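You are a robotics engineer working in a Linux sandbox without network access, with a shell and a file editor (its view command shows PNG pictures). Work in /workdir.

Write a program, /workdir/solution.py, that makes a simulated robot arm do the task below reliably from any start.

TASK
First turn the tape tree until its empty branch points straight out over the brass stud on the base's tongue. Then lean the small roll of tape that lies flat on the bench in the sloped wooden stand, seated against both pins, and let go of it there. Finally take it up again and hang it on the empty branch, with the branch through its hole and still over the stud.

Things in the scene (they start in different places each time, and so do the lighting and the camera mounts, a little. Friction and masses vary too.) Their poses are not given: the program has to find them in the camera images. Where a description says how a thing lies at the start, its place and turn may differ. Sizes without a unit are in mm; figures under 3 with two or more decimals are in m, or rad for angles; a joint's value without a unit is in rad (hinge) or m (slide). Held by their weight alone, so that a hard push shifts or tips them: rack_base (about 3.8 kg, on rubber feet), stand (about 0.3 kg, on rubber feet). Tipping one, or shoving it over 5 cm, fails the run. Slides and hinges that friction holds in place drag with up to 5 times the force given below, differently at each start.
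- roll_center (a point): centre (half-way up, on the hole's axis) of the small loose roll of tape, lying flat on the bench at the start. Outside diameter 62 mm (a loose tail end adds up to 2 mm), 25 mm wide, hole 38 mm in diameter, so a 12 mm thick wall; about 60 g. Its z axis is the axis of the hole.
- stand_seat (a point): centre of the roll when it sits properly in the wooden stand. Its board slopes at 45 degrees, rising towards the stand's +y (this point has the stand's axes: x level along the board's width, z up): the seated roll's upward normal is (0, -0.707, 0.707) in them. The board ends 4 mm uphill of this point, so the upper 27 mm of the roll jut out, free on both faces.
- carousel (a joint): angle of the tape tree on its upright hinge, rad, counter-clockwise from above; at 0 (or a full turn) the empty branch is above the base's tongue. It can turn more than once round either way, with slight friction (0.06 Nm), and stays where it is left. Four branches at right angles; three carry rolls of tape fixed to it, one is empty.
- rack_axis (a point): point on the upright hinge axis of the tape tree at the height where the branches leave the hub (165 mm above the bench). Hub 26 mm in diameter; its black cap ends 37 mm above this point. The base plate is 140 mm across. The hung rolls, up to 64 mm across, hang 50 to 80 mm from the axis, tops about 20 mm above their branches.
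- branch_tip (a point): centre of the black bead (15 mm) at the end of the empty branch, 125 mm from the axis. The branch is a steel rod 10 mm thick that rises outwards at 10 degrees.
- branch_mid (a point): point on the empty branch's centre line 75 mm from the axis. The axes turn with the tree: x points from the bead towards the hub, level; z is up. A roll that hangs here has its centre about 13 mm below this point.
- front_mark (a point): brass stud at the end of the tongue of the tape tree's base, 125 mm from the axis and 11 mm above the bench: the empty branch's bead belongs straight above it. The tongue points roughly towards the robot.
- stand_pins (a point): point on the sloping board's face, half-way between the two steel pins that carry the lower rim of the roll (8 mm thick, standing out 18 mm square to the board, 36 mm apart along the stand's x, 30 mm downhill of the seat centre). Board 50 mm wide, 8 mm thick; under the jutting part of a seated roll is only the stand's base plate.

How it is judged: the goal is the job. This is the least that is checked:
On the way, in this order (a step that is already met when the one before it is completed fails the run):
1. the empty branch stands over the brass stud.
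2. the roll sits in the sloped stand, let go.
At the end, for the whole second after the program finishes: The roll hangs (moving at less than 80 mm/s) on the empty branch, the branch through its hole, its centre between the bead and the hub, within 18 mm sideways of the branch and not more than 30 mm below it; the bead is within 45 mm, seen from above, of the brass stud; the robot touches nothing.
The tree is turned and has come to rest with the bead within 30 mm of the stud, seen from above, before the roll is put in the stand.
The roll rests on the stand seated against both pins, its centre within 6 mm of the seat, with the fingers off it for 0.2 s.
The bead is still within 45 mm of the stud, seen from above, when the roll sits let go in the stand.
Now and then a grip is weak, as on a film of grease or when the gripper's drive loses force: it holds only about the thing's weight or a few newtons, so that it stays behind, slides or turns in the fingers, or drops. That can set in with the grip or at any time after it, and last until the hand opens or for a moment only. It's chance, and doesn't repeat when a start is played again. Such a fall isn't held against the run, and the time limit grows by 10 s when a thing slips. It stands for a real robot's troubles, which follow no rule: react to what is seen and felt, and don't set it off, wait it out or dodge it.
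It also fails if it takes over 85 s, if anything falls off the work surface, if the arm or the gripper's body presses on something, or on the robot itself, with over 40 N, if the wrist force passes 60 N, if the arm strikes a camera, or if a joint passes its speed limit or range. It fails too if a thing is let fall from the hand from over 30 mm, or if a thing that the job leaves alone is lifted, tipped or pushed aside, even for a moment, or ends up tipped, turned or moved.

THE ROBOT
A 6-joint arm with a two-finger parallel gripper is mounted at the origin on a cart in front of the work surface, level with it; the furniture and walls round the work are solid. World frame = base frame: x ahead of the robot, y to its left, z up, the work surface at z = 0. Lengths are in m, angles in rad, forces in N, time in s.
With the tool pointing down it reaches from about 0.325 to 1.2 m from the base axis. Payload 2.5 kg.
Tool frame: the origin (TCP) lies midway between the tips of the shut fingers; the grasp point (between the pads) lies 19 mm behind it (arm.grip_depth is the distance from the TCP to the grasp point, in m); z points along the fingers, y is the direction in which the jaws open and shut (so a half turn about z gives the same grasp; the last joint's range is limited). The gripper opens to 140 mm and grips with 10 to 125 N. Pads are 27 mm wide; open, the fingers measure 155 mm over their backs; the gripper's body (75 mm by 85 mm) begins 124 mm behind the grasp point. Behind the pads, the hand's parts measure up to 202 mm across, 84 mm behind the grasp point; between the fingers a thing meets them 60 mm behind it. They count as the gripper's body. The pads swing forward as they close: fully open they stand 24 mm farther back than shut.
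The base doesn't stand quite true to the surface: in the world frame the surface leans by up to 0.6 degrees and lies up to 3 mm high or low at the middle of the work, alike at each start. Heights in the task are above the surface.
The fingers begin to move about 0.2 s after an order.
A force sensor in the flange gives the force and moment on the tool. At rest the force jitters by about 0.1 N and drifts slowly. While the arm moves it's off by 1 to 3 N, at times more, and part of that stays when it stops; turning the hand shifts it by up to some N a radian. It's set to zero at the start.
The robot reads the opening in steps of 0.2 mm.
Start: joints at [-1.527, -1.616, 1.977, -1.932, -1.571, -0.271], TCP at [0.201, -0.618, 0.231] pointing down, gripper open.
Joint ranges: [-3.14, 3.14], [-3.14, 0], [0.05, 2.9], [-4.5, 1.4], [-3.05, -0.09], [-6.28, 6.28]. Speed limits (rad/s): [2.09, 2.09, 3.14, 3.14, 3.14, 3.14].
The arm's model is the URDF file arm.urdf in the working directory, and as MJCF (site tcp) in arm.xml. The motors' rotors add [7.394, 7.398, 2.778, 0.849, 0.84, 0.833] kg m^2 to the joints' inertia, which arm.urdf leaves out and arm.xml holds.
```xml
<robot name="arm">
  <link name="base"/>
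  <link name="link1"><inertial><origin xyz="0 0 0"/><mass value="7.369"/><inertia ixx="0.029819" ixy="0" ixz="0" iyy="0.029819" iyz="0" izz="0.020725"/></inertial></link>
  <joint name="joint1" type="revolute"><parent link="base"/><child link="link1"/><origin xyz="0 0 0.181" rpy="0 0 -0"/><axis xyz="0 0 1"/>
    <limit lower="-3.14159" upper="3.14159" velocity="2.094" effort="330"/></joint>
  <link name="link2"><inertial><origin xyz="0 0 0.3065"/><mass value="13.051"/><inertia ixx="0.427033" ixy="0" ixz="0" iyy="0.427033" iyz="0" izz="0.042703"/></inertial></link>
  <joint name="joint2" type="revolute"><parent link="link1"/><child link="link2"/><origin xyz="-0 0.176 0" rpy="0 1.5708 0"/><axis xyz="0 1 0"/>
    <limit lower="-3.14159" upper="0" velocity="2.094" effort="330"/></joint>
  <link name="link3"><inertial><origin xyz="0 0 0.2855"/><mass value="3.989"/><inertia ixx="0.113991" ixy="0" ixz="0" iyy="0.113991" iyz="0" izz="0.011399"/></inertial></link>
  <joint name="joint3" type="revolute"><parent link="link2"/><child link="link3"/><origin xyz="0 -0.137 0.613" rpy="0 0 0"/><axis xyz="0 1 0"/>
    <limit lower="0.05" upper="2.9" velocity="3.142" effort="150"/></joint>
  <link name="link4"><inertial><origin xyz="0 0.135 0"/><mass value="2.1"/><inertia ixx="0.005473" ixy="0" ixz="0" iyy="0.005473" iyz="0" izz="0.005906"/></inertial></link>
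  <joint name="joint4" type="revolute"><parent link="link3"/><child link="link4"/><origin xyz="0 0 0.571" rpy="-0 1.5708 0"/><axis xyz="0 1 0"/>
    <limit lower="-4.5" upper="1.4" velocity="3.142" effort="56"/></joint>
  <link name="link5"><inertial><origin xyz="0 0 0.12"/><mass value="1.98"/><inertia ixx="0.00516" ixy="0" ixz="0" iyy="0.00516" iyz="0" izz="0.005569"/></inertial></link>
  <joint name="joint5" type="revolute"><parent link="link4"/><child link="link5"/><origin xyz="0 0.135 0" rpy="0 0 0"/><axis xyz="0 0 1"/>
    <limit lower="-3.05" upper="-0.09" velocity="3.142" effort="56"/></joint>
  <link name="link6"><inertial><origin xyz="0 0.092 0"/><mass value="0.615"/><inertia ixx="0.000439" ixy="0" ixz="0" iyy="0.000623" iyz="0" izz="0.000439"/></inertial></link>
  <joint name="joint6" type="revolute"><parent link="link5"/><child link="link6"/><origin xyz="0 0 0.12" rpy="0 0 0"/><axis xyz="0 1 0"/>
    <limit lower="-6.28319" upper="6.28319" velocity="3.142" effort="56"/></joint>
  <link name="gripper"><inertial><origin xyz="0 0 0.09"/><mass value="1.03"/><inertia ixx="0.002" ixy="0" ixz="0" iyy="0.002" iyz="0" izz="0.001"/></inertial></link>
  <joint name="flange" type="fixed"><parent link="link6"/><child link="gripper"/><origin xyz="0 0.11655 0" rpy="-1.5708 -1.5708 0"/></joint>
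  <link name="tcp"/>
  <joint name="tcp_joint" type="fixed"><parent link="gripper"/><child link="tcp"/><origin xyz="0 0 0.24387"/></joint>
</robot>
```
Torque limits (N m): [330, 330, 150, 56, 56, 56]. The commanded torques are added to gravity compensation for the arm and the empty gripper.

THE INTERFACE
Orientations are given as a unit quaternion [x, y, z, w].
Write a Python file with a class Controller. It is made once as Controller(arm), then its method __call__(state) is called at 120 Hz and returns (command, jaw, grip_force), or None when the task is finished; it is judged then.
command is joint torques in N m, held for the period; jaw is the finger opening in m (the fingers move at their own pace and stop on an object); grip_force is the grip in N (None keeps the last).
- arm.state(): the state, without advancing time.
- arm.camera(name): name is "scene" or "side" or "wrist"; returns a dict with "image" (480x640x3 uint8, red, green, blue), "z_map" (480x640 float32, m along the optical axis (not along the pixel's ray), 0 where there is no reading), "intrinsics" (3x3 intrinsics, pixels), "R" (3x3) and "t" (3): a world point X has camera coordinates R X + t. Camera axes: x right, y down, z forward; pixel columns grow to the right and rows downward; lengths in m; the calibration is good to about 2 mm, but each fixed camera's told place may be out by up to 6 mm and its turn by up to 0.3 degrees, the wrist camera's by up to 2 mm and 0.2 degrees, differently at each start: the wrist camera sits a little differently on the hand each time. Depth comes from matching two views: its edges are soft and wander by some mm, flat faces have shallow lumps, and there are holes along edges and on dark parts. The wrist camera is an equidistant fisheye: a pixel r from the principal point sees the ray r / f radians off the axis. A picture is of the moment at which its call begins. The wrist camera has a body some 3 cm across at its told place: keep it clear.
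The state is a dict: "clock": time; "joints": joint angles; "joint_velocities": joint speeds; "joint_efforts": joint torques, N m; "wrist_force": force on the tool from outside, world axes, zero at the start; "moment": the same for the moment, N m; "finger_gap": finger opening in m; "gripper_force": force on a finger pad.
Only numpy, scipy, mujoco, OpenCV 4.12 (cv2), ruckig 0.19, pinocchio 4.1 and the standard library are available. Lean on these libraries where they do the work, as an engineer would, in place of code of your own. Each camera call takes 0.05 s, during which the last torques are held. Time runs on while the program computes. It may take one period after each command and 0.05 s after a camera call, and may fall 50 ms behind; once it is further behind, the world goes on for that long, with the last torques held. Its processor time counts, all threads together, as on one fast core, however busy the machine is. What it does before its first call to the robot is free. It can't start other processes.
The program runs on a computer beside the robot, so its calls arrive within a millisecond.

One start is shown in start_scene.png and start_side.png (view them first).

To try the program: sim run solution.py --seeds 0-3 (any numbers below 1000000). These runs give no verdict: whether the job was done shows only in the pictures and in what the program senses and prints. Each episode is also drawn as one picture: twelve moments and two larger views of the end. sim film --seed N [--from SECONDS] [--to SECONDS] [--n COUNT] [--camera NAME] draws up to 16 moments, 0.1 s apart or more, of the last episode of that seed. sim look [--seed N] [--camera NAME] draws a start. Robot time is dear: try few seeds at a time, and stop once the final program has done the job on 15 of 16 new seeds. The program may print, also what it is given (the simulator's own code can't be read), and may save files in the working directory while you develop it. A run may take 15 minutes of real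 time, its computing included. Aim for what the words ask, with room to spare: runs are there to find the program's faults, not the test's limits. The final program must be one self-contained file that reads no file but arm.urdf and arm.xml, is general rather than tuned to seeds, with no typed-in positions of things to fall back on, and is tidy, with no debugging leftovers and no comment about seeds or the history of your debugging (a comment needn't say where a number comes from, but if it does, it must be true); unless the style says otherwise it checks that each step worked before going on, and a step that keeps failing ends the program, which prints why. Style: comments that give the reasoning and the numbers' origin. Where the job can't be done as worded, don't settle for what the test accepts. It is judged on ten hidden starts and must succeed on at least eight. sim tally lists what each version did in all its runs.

View /workdir/start_scene.png

View /workdir/start_side.png

```bash
cd /workdir; ls -la; cat arm.xml; sim --help; nproc; python3 --version
```

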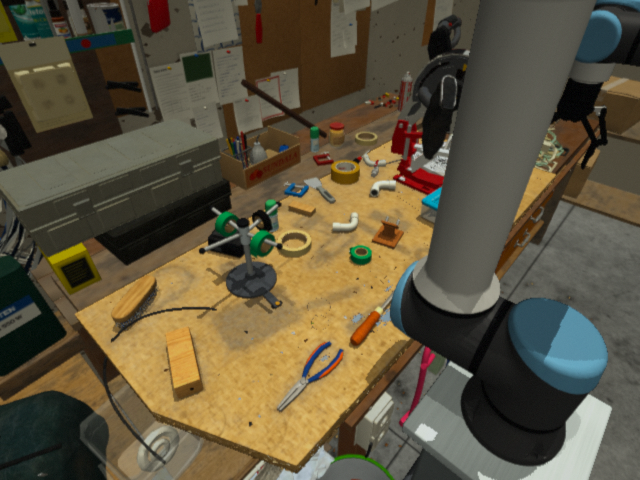

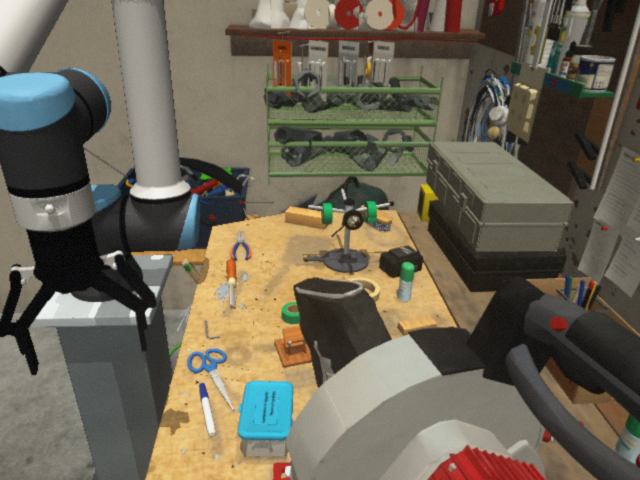

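```text
total 980
drwxr-xr-x  3 agent agent   4096 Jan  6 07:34 .
drwxr-xr-x 23 root  root    4096 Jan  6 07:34 ..
-rw-r--r--  1 agent agent   2862 Jan  1  1970 arm.urdf
-rw-r--r--  1 agent agent   1916 Jan  1  1970 arm.xml
drwxr-xr-x  2 agent agent   4096 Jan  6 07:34 pics
-rw-r--r--  1 agent agent 471374 Jan  1  1970 start_scene.png
-rw-r--r--  1 agent agent 506612 Jan  1  1970 start_side.png
<mujoco model="arm">
  <compiler angle="radian" eulerseq="XYZ"/>
  <worldbody>
    <body name="link1" pos="0 0 0.181" euler="0 0 -0">
      <joint name="joint1" axis="0 0 1" range="-3.14159 3.14159" armature="7.39"/>
      <inertial pos="0 0 0" mass="7.369" fullinertia="0.029819 0.029819 0.020725 0 0 0"/>
      <body name="link2" pos="-0 0.176 0" euler="0 1.5708 0">
        <joint name="joint2" axis="0 1 0" range="-3.14159 0" armature="7.4"/>
        <inertial pos="0 0 0.3065" mass="13.051" fullinertia="0.427033 0.427033 0.042703 0 0 0"/>
        <body name="link3" pos="0 -0.137 0.613" euler="0 0 0">
          <joint name="joint3" axis="0 1 0" range="0.05 2.9" armature="2.78"/>
          <inertial pos="0 0 0.2855" mass="3.989" fullinertia="0.113991 0.113991 0.011399 0 0 0"/>
          <body name="link4" pos="0 0 0.571" euler="-0 1.5708 0">
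            <joint name="joint4" axis="0 1 0" range="-4.5 1.4" armature="0.849"/>
            <inertial pos="0 0.135 0" mass="2.1" fullinertia="0.005473 0.005473 0.005906 0 0 0"/>
            <body name="link5" pos="0 0.135 0" euler="0 0 0">
              <joint name="joint5" axis="0 0 1" range="-3.05 -0.09" armature="0.84"/>
              <inertial pos="0 0 0.12" mass="1.98" fullinertia="0.00516 0.00516 0.005569 0 0 0"/>
              <body name="link6" pos="0 0 0.12" euler="0 0 0">
                <joint name="joint6" axis="0 1 0" range="-6.28319 6.28319" armature="0.833"/>
                <inertial pos="0 0.092 0" mass="0.615" fullinertia="0.000439 0.000623 0.000439 0 0 0"/>
                <body name="gripper" pos="0 0.11655 0" euler="-1.5708 -1.5708 0">
                  <inertial pos="0 0 0.090" mass="1.03" diaginertia="0.002 0.002 0.001"/>
                  <site name="tcp" pos="0 0 0.24387"/>
                </body>
              </body>
            </body>
          </body>
        </body>
      </body>
    </body>
  </worldbody>
</mujoco>usage: sim [-h] {run,look,film,tally} ...

positional arguments:
  {run,look,film,tally}

options:
  -h, --help            show this help message and exit
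4
Python 3.13.15
```

```bash
cd /workdir; sim run --help; sim look --help; sim film --help; sim tally --help; for s in 1 2 3 4 5 6; do sim look --seed $s --camera scene; done; ls pics
```

```text
usage: sim run [-h] [--seeds SEEDS] [--film] program

positional arguments:
  program

options:
  -h, --help     show this help message and exit
  --seeds SEEDS
  --film
usage: sim look [-h] [--seed SEED] [--camera CAMERA]

options:
  -h, --help       show this help message and exit
  --seed SEED
  --camera CAMERA
usage: sim film [-h] [--seed SEED] [--from START] [--to STOP] [--n N]
                [--camera CAMERA]

options:
  -h, --help       show this help message and exit
  --seed SEED
  --from START
  --to STOP
  --n N
  --camera CAMERA
usage: sim tally [-h] [program]

positional arguments:
  program

options:
  -h, --help  show this help message and exit
picture: /workdir/pics/look_1.png
picture: /workdir/pics/look_2.png
picture: /workdir/pics/look_3.png
picture: /workdir/pics/look_4.png
picture: /workdir/pics/look_5.png
picture: /workdir/pics/look_6.png
look_1.png
look_2.png
look_3.png
look_4.png
look_5.png
look_6.png
```

```bash
cd /workdir; python3 -c "
import cv2,numpy as np
ims=[cv2.imread(f'pics/look_{s}.png') for s in range(1,7)]
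print(ims[0].shape)
ims=[cv2.resize(i[130:400,130:490],None,fx=1.8,fy=1.8,interpolation=cv2.INTER_CUBIC) for i in ims]
cv2.imwrite('m.png',np.vstack([np.hstack(ims[:3]),np.hstack(ims[3:])]))"
```

View /workdir/m.png

```text
(480, 640, 3)
```

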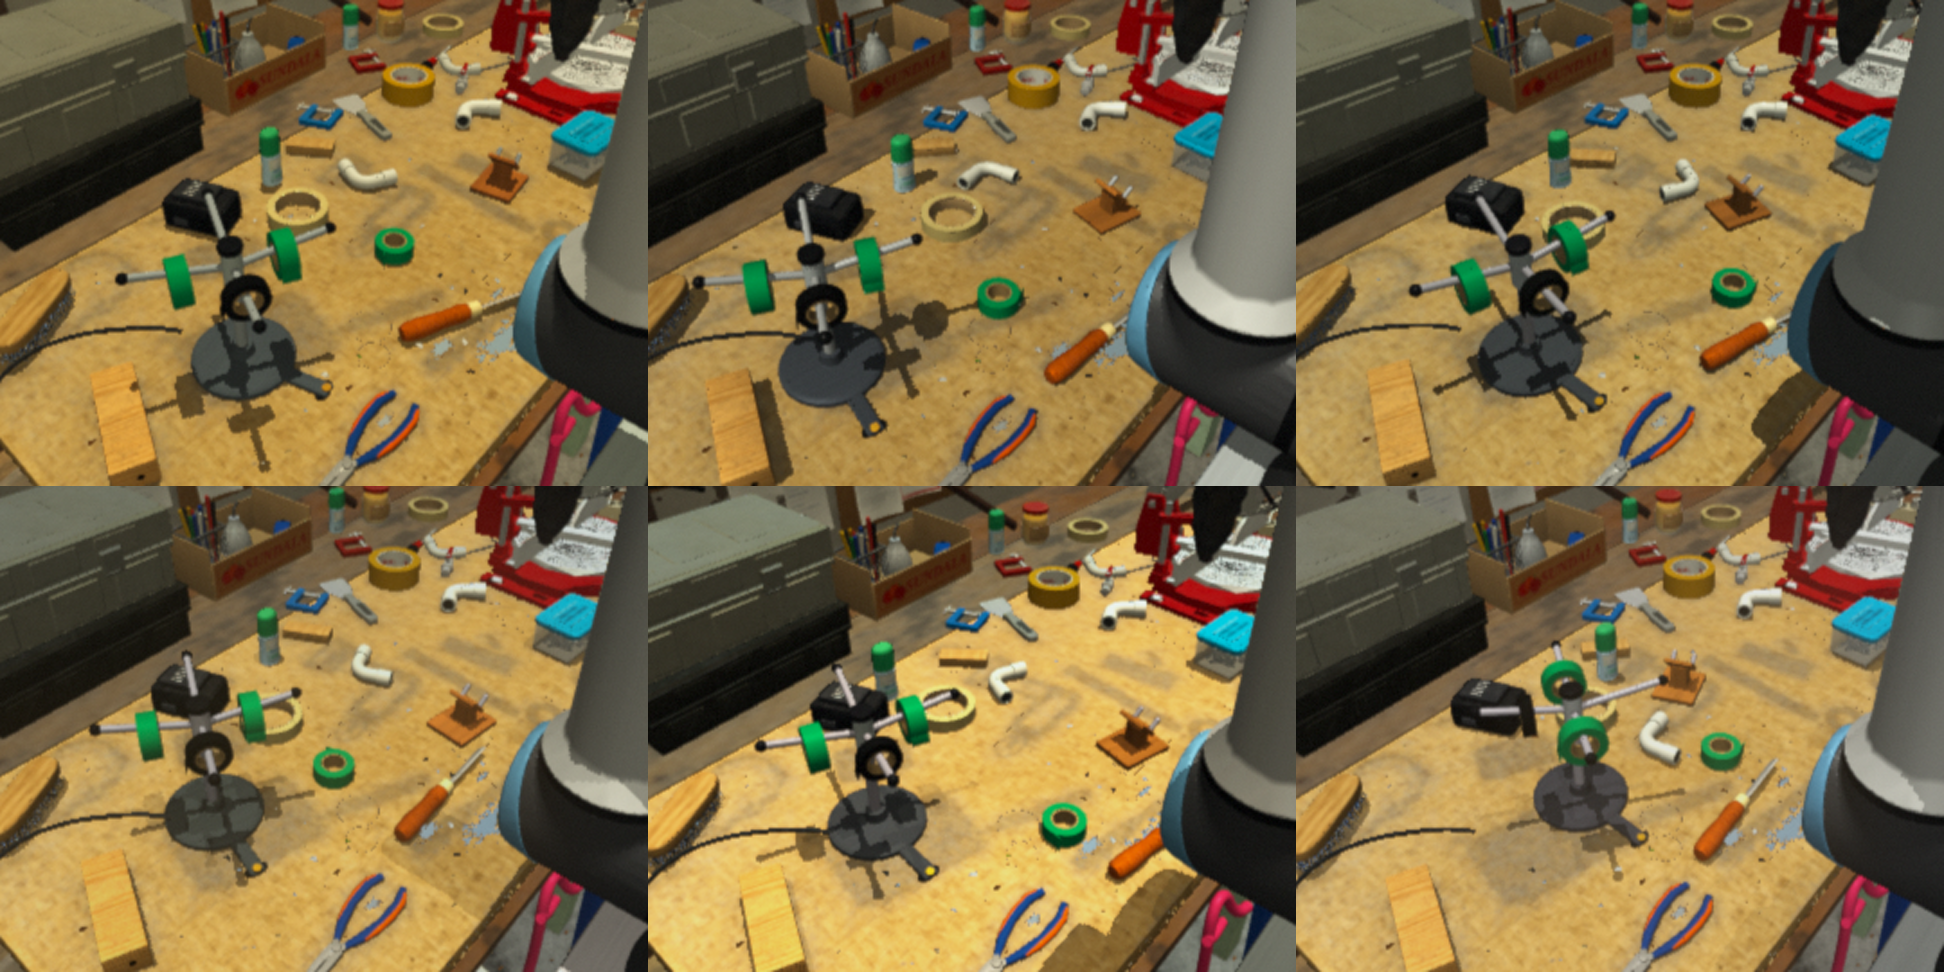

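```bash
cd /workdir; mkdir -p d; cat > probe0.py <<'E'
import numpy as np, pickle,time
class Controller:
    def __init__(s,arm):
        s.arm=arm
        print([a for a in dir(arm) if not a.startswith('_')], arm.grip_depth)
        d={n:arm.camera(n) for n in('scene','side','wrist')}
        d['state']=arm.state()
        print(d['state'])
        for n in('scene','side','wrist'):
            c=d[n];print(n,c.keys(),c['intrinsics'],c['R'],-c['R'].T@c['t'])
        pickle.dump(d,open('/workdir/d/p0.pkl','wb'))
    def __call__(s,st): return None
E
sim run probe0.py --seeds 0; ls d pics
```

```text
seed 0: ran (1.45 s)
  peaks (forces smoothed over 0.04 s; joint_speed as a share of its limit): {'wrist_N': 0.43, 'joint_speed': 0.0}
  printed:
    ['MotionError', 'camera', 'grip_depth', 'state'] 0.0188
    {'clock': 0.15, 'joints': array([-1.52700226, -1.61592895,  1.97830203, -1.93161782, -1.57079596,
           -0.2709974 ]), 'joint_velocities': array([-2.61970967e-04,  8.71426511e-05,  5.33164142e-04,  6.52272446e-04,
           -6.92678760e-04,  4.51898057e-04]), 'joint_efforts': array([ 1.03412103e-01, -4.00047933e+01, -4.47132892e+01, -4.28228447e+00,
            2.11040173e-02, -3.48112822e-02]), 'wrist_force': array([-0.03527312,  0.10610059, -0.10613606]), 'moment': array([ 0.0009066 , -0.00815476,  0.00351938]), 'gripper_force': 0.0, 'finger_gap': 0.140008}
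    scene dict_keys(['image', 'z_map', 'intrinsics', 'R', 't']) [[387.50477595   0.         319.34128063]
     [  0.         387.50477595 240.19915098]
     [  0.           0.           1.        ]] [[-0.77017536 -0.63749459 -0.02074977]
     [-0.37441385  0.47819832 -0.7944436 ]
     [ 0.51637601 -0.60409189 -0.60698337]] [0.04106674 0.54590833 0.72763379]
    side dict_keys(['image', 'z_map', 'intrinsics', 'R', 't']) [[491.89503018   0.         312.73714157]
     [  0.         491.89503018 242.80919207]
     [  0.           0.           1.        ]] [[ 0.99360188 -0.11028438 -0.02434473]
     [-0.07140128 -0.44638455 -0.89198806]
     [ 0.08750524  0.88801925 -0.45140297]] [ 0.45393338 -1.20914695  0.72085471]
    wrist dict_keys(['image', 'z_map', 'intrinsics', 'R', 't']) [[396.89036602   0.         314.12514343]
     [  0.         396.89036602 238.76520293]
     [  0.           0.           1.        ]] [[-9.50802029e-01 -3.09799130e-01 -2.96158829e-05]
     [-3.01450155e-01  9.25156204e-01  2.30681168e-01]
     [-7.14374260e-02  2.19341051e-01 -9.73029392e-01]] [ 0.21286387 -0.69425944  0.45385355]
1 run
d:
p0.pkl

pics:
look_1.png
look_2.png
look_3.png
look_4.png
look_5.png
look_6.png
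```

```bash
cd /workdir; cat > ut.py <<'E'
import numpy as np,cv2,pickle
def cloud(c,fish=False):
    K=c['intrinsics'];v,u=np.mgrid[0:480,0:640]
    x=(u-K[0,2])/K[0,0];y=(v-K[1,2])/K[1,1]
    if fish:
        r=np.hypot(x,y)+1e-9;k=np.tan(r)/r;x=x*k;y=y*k
    z=c['z_map'];P=np.dstack([x*z,y*z,z])
    return (P-c['t'])@c['R'],z>0
def top(P,col,x0,x1,y0,y1,res,zr=(-0.01,0.25),sz=2):
    W=int((y1-y0)/res);H=int((x1-x0)/res)
    im=np.zeros((H,W,3),np.uint8);hm=im.copy()
    o=np.argsort(P[:,2]);P=P[o];col=col[o]
    r=((x1-P[:,0])/res).astype(int);c=((y1-P[:,1])/res).astype(int)
    k=(r>=0)&(r<H-sz)&(c>=0)&(c<W-sz)
    h=cv2.applyColorMap(np.clip((P[:,2]-zr[0])/(zr[1]-zr[0])*255,0,255).astype(np.uint8)[:,None],cv2.COLORMAP_TURBO)[:,0]
    for a in range(sz):
      for b in range(sz):
        im[r[k]+a,c[k]+b]=col[k][:,::-1];hm[r[k]+a,c[k]+b]=h[k]
    return im,hm
E
python3 -c "
from ut import *
d=pickle.load(open('d/p0.pkl','rb'))
o=[]
for n in('scene','side'):
    P,ok=cloud(d[n]);ok&=P[...,2]<.7
    im,hm=top(P[ok],d[n]['image'][ok],0,1.2,-.9,.7,.002,(-.02,.5))
    o.append(np.hstack([im,hm]))
cv2.imwrite('m.png',np.vstack(o))
z=[cv2.applyColorMap(np.clip(d[n]['z_map']/2*255,0,255).astype(np.uint8),cv2.COLORMAP_TURBO) for n in ('scene','side','wrist')]
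cv2.imwrite('m2.png',np.vstack([np.hstack(z[:2]),np.hstack([z[2],d['wrist']['image'][...,::-1]])]))
"
```

View /workdir/m.png

View /workdir/m2.png

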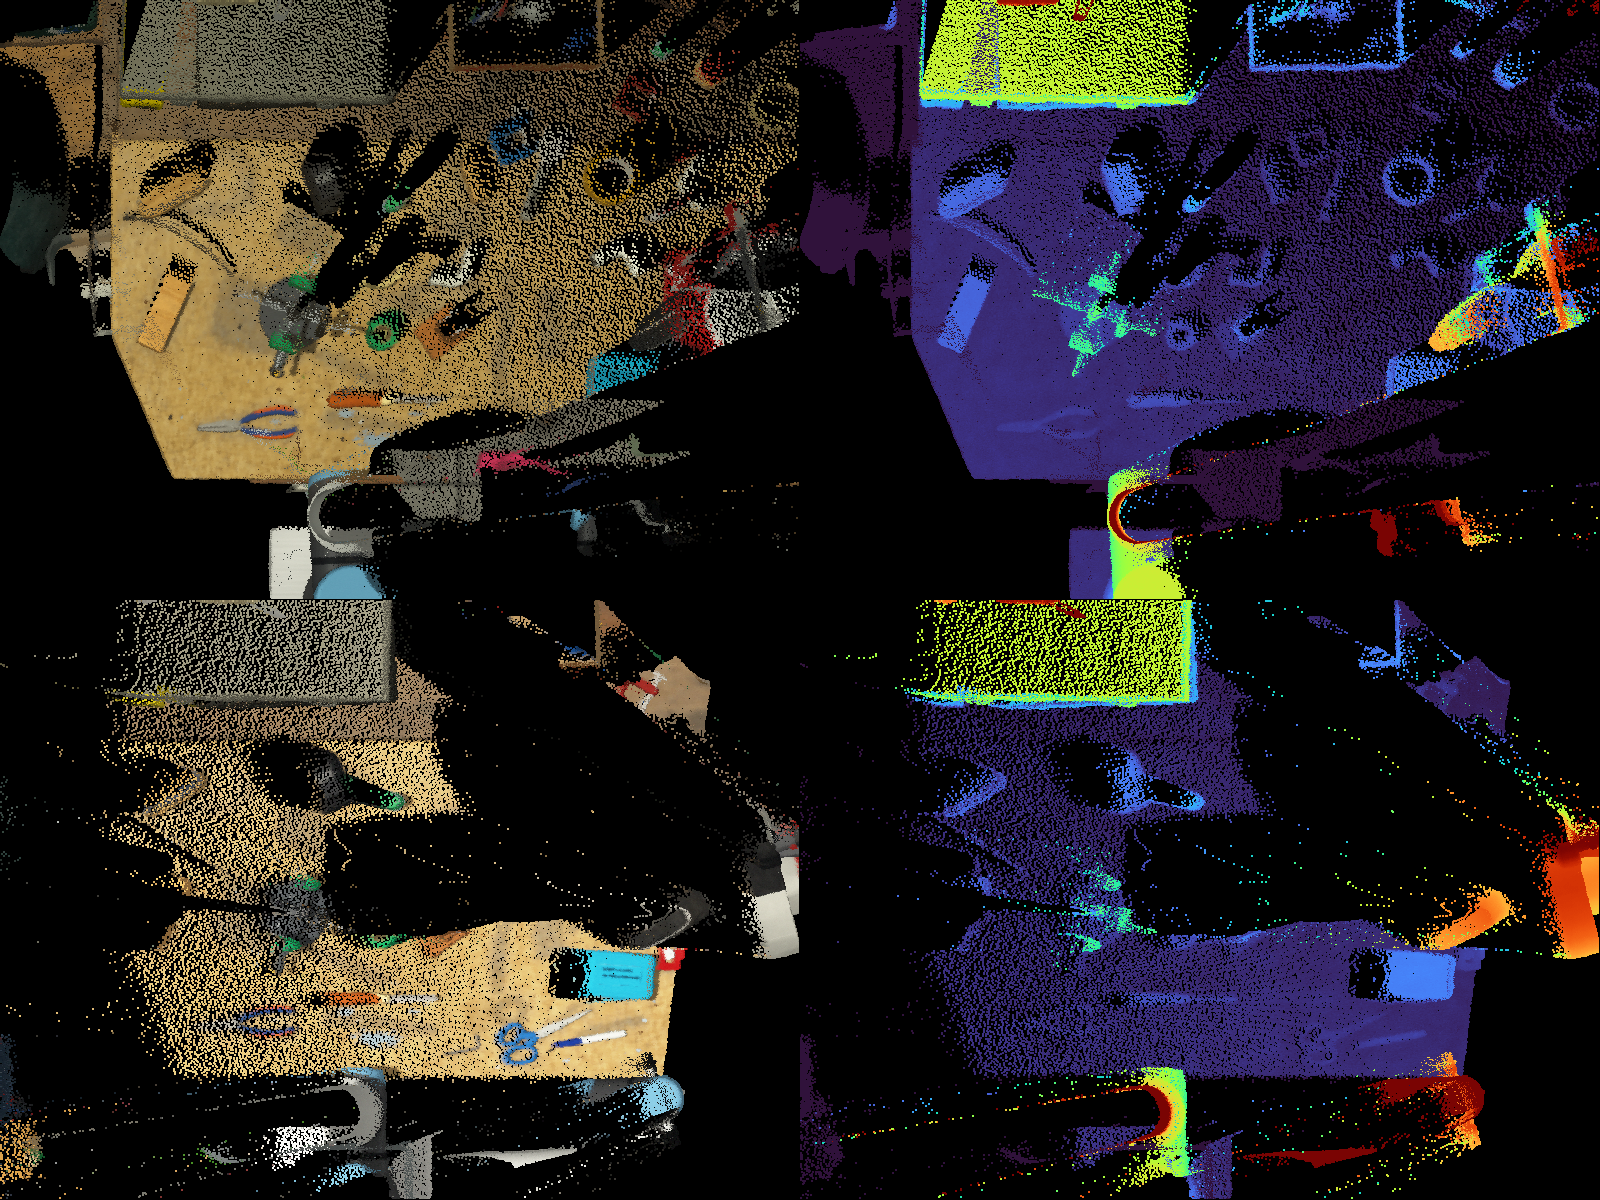

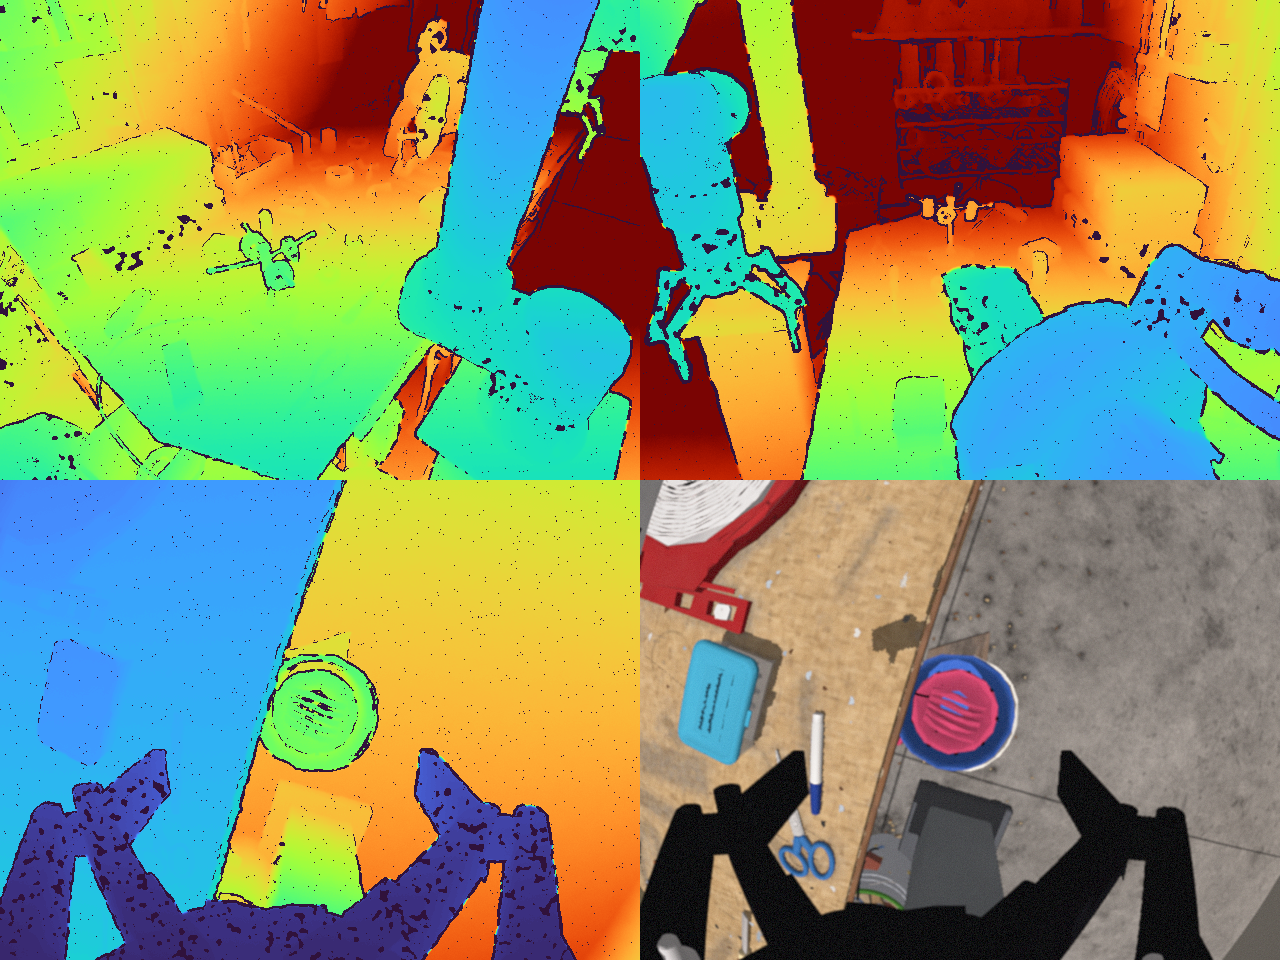

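```bash
cd /workdir; cat > probe0.py <<'E'
import numpy as np, pickle,zlib
class Controller:
    def __init__(s,arm):
        d={n:arm.camera(n) for n in('scene','side')}
        f='/workdir/d/s_%08x.pkl'%zlib.crc32(d['scene']['t'].tobytes());print(f)
        pickle.dump(d,open(f,'wb'))
    def __call__(s,st): return None
E
sim run probe0.py --seeds 0-11 > log0; grep -o '/workdir/d.*pkl' log0 | awk '{system("mv "$1" d/start"NR-1".pkl")}'; python3 -c "
from ut import *
o=[]
for s in range(12):
    d=pickle.load(open(f'd/start{s}.pkl','rb'))
    P,ok=cloud(d['scene']);ok&=P[...,2]<.55
    im,hm=top(P[ok],d['scene']['image'][ok],.25,.9,-.7,.4,.002,(-.02,.5),3)
    for y in np.arange(-.6,.4,.1): cv2.line(im,(int((.4-y)/.002),0),(int((.4-y)/.002),8),(255,255,255))
    for x in np.arange(.3,.9,.1): cv2.line(im,(0,int((.9-x)/.002)),(8,int((.9-x)/.002)),(255,255,255))
    o.append(im)
cv2.imwrite('m.png',np.vstack([np.hstack(o[i:i+3]) for i in range(0,12,3)]))
import mujoco
m=mujoco.MjModel.from_xml_path('arm.xml');D=mujoco.MjData(m);d=pickle.load(open('d/p0.pkl','rb'))
D.qpos[:]=d['state']['joints'];mujoco.mj_forward(m,D);R=D.site_xmat[0].reshape(3,3);p=D.site_xpos[0];c=d['wrist']
print(R,p);print(R.T@(-c['R'].T@c['t']-p),R.T@c['R'].T)
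"
```

View /workdir/m.png

```text
[[ 3.09621635e-01 -9.50859841e-01 -7.13795991e-05]
 [-9.50858658e-01 -3.09621367e-01  1.55631734e-03]
 [-1.50194031e-03 -4.13997611e-04 -9.99998786e-01]] [ 0.20122567 -0.61748344  0.2303511 ]
[ 0.07627088  0.01261266 -0.2236225 ] [[ 1.86350370e-04 -9.73374746e-01 -2.29219478e-01]
 [ 9.99999909e-01  9.32166979e-05  4.17135465e-04]
 [-3.84662045e-04 -2.29219535e-01  9.73374675e-01]]
```

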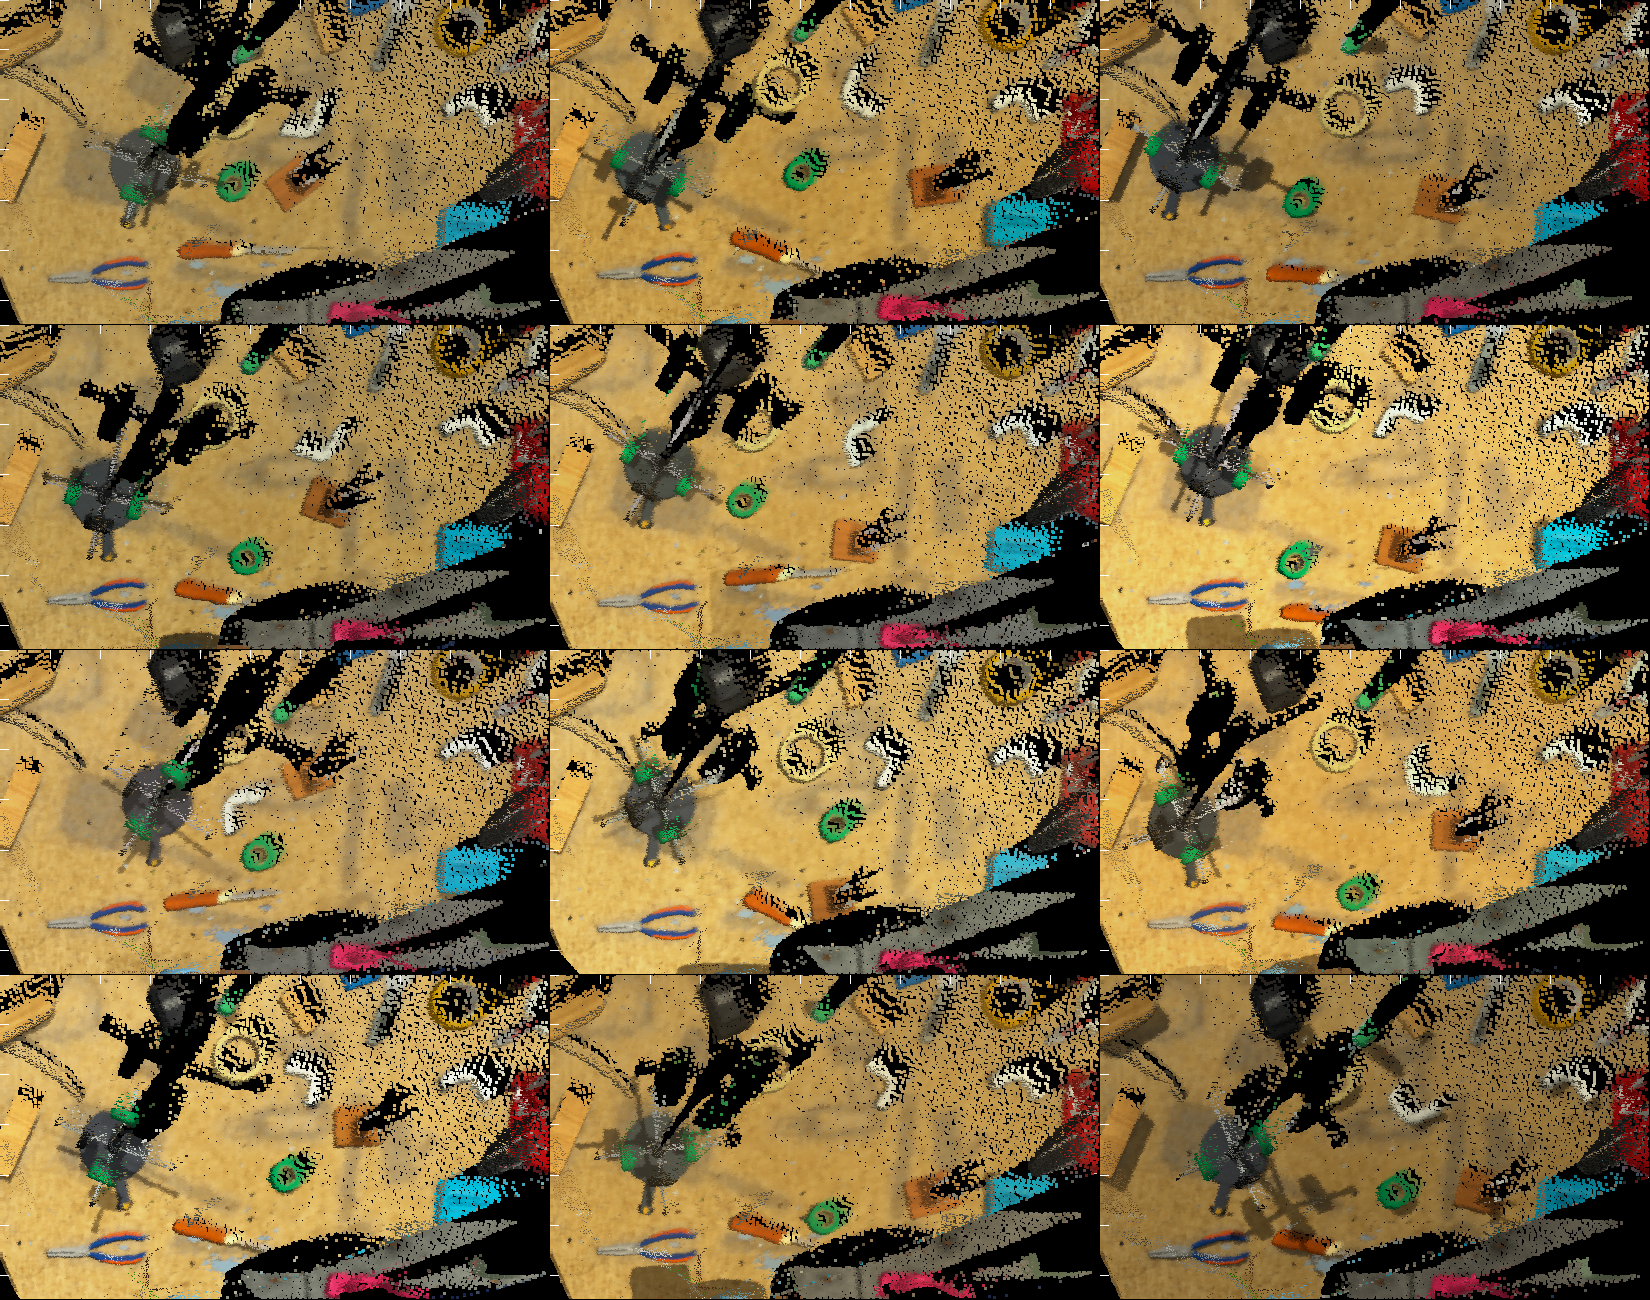

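```bash
cd /workdir; cat > probe1.py <<'E'
import numpy as np, pickle,zlib,mujoco
from scipy.spatial.transform import Rotation as Rot, Slerp
from scipy.interpolate import CubicSpline
class Controller:
    def __init__(s,arm):
        s.arm=arm;s.m=mujoco.MjModel.from_xml_path('arm.xml');s.m.opt.gravity[:]=0;s.d=mujoco.MjData(s.m)
        s.st=arm.state();s.q=s.st['joints'].copy();s.v=np.zeros(6);s.a=np.zeros(6);s.I=np.zeros(6);s.jaw=.14;s.log=[];s.pics=[];s.g=s.job()
    def fk(s,q):
        s.d.qpos[:]=q;mujoco.mj_kinematics(s.m,s.d);return s.d.site_xpos[0].copy(),s.d.site_xmat[0].reshape(3,3).copy()
    def ik(s,p,R,q):
        q=q.copy();J=np.zeros((6,6))
        for i in range(30):
            a,A=s.fk(q);e=np.r_[p-a,Rot.from_matrix(R@A.T).as_rotvec()]
            if abs(e).max()<1e-6:break
            mujoco.mj_comPos(s.m,s.d);mujoco.mj_jacSite(s.m,s.d,J[:3],J[3:],0);q+=np.linalg.solve(J,e)
        return q
    def line(s,p,R,T):
        a,A=s.fk(s.q);sl=Slerp([0,1],Rot.from_matrix([A,R]));U=np.linspace(0,1,12);Q=[s.q]
        for u in U[1:]:Q.append(s.ik(a+u*(p-a),sl(u).as_matrix(),Q[-1]))
        c=CubicSpline(U,Q);yield
        t0=s.st['clock']
        while True:
            x=min(1,(s.st['clock']-t0)/T);u=x**3*(10-15*x+6*x*x);du=30*x*x*(1-x)**2/T;dd=60*x*(1-x)*(1-2*x)/T/T
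            s.q=c(u);s.v=c(u,1)*du;s.a=c(u,2)*du*du+c(u,1)*dd
            yield
            if x>=1:break
    def wait(s,T):
        t=s.st['clock']
        while s.st['clock']<t+T:yield
    def job(s):
        def R(yaw):return Rot.from_euler('xz',[180,yaw],degrees=True).as_matrix()
        for p,y,T in(((.62,-.08,.43),180,2.2),((.58,.16,.27),180,1.2),((.55,-.03,.25),-90,1.3),((.53,-.22,.15),-90,1.)):
            yield from s.line(np.array(p),R(y),T);yield from s.wait(.3)
            c=s.arm.camera('wrist');c['tool']=s.fk(s.st['joints']);s.pics.append(c)
            yield from s.wait(.1)
        s.jaw=.062
        yield from s.wait(1.2)
        c=s.arm.camera('wrist');c['tool']=s.fk(s.st['joints']);s.pics.append(c)
        f='/workdir/d/w_%08x.pkl'%zlib.crc32(s.pics[0]['image'].tobytes());print(f)
        pickle.dump((s.pics,s.log),open(f,'wb'))
    def __call__(s,st):
        s.st=st
        try:next(s.g)
        except StopIteration:return None
        q,v=st['joints'],st['joint_velocities'];s.d.qpos[:]=q;s.d.qvel[:]=v;mujoco.mj_forward(s.m,s.d)
        M=np.zeros((6,6));mujoco.mj_fullM(s.m,M,s.d.qM) if hasattr(s.d,'qM') else mujoco.mj_fullM(s.m,s.d,M)
        w=30;e=s.q-q;s.I+=e/120*w*w*5
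        tau=M@(s.a+w*w*e+1.8*w*(s.v-v)+s.I)+s.d.qfrc_bias
        s.log.append(np.r_[st['clock'],s.q,q,s.v,v,tau,tau-M@s.a-s.d.qfrc_bias,st['wrist_force'],st['finger_gap'],s.fk(q)[0]-s.fk(s.q)[0]])
        return tau,s.jaw,40
E
python3 -c "import mujoco;print(mujoco.__version__,mujoco.mj_fullM.__doc__)"; python3 -c "import matplotlib"; sim run probe1.py --seeds 0-1 | tee log0;  grep -o '/workdir/d.*pkl' log0 | awk '{system("mv "$1" d/w"NR-1".pkl")}'
```

```text
3.10.0 mj_fullM(m: mujoco._structs.MjModel, d: mujoco._structs.MjData, dst: typing.Annotated[numpy.typing.NDArray[numpy.float64], "[m, n]", "flags.writeable", "flags.c_contiguous"]) -> None

Convert sparse inertia matrix into full (i.e. dense) matrix.

seed 0: stopped at 0.00 s: the program stopped with an error, or used up its computing time (0.0 s)
  peaks (forces smoothed over 0.04 s; joint_speed as a share of its limit): {'wrist_N': 0.0, 'joint_speed': 0.0}
  printed:
    Traceback (most recent call last):
      File "/workdir/probe1.py", line 46, in __call__
        M=np.zeros((6,6));mujoco.mj_fullM(s.m,M,s.d.qM) if hasattr(s.d,'qM') else mujoco.mj_fullM(s.m,s.d,M)
                          ~~~~~~~~~~~~~~~^^^^^^^^^^^^^^
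    TypeError: mj_fullM(): incompatible function arguments. The following argument types are supported:
        1. (m: mujoco._structs.MjModel, d: mujoco._structs.MjData, dst: typing.Annotated[numpy.typing.NDArray[numpy.float64], "[m, n]", "flags.writeable", "flags.c_contiguous"]) -> None
    
    Invoked with: <mujoco._structs.MjModel object at 0x7fa76b9fd1f0>, array([[0., 0., 0., 0., 0., 0.],
           [0., 0., 0., 0., 0., 0.],
           [0., 0., 0., 0., 0., 0.],
           [0., 0., 0., 0., 0., 0.],
           [0., 0., 0., 0., 0., 0.],
           [0., 0., 0., 0., 0., 0.]]), array([ 1.03415448e+01,  1.32002660e+01, -1.14422267e+00,  5.77350596e+00,
            1.74523928e+00,  2.64368293e-01,  9.63420171e-01,  4.01103010e-01,
            2.23733785e-01,  4.69817061e-02,  8.97156150e-01,  1.73400282e-07,
            9.45370162e-07,  9.04005955e-07,  1.68577117e-01,  8.34623000e-01,
           -1.98121528e-08,  6.45726488e-08,  1.30706048e-07, -7.01857694e-08,
           -1.62299796e-03])
seed 1: stopped at 0.00 s: the program stopped with an error, or used up its computing time (0.0 s)
  peaks (forces smoothed over 0.04 s; joint_speed as a share of its limit): {'wrist_N': 0.0, 'joint_speed': 0.0}
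  printed:
    Traceback (most recent call last):
      File "/workdir/probe1.py", line 46, in __call__
        M=np.zeros((6,6));mujoco.mj_fullM(s.m,M,s.d.qM) if hasattr(s.d,'qM') else mujoco.mj_fullM(s.m,s.d,M)
                          ~~~~~~~~~~~~~~~^^^^^^^^^^^^^^
    TypeError: mj_fullM(): incompatible function arguments. The following argument types are supported:
        1. (m: mujoco._structs.MjModel, d: mujoco._structs.MjData, dst: typing.Annotated[numpy.typing.NDArray[numpy.float64], "[m, n]", "flags.writeable", "flags.c_contiguous"]) -> None
    
    Invoked with: <mujoco._structs.MjModel object at 0x7f9f47f3cef0>, array([[0., 0., 0., 0., 0., 0.],
           [0., 0., 0., 0., 0., 0.],
           [0., 0., 0., 0., 0., 0.],
           [0., 0., 0., 0., 0., 0.],
           [0., 0., 0., 0., 0., 0.],
           [0., 0., 0., 0., 0., 0.]]), array([ 1.03415912e+01,  1.32003302e+01, -1.14422625e+00,  5.77350683e+00,
            1.74527181e+00,  2.64365528e-01,  9.63420171e-01,  4.01103445e-01,
            2.23739020e-01,  4.69809505e-02,  8.97156150e-01,  1.02499385e-07,
            5.58820471e-07,  5.34379205e-07,  1.68579148e-01,  8.34623000e-01,
           -1.98106881e-08,  6.81335800e-08,  1.34268818e-07, -6.66243256e-08,
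           -1.62299798e-03])
2 run
Traceback (most recent call last):
  File "<string>", line 1, in <module>
    import matplotlib
ModuleNotFoundError: No module named 'matplotlib'
```

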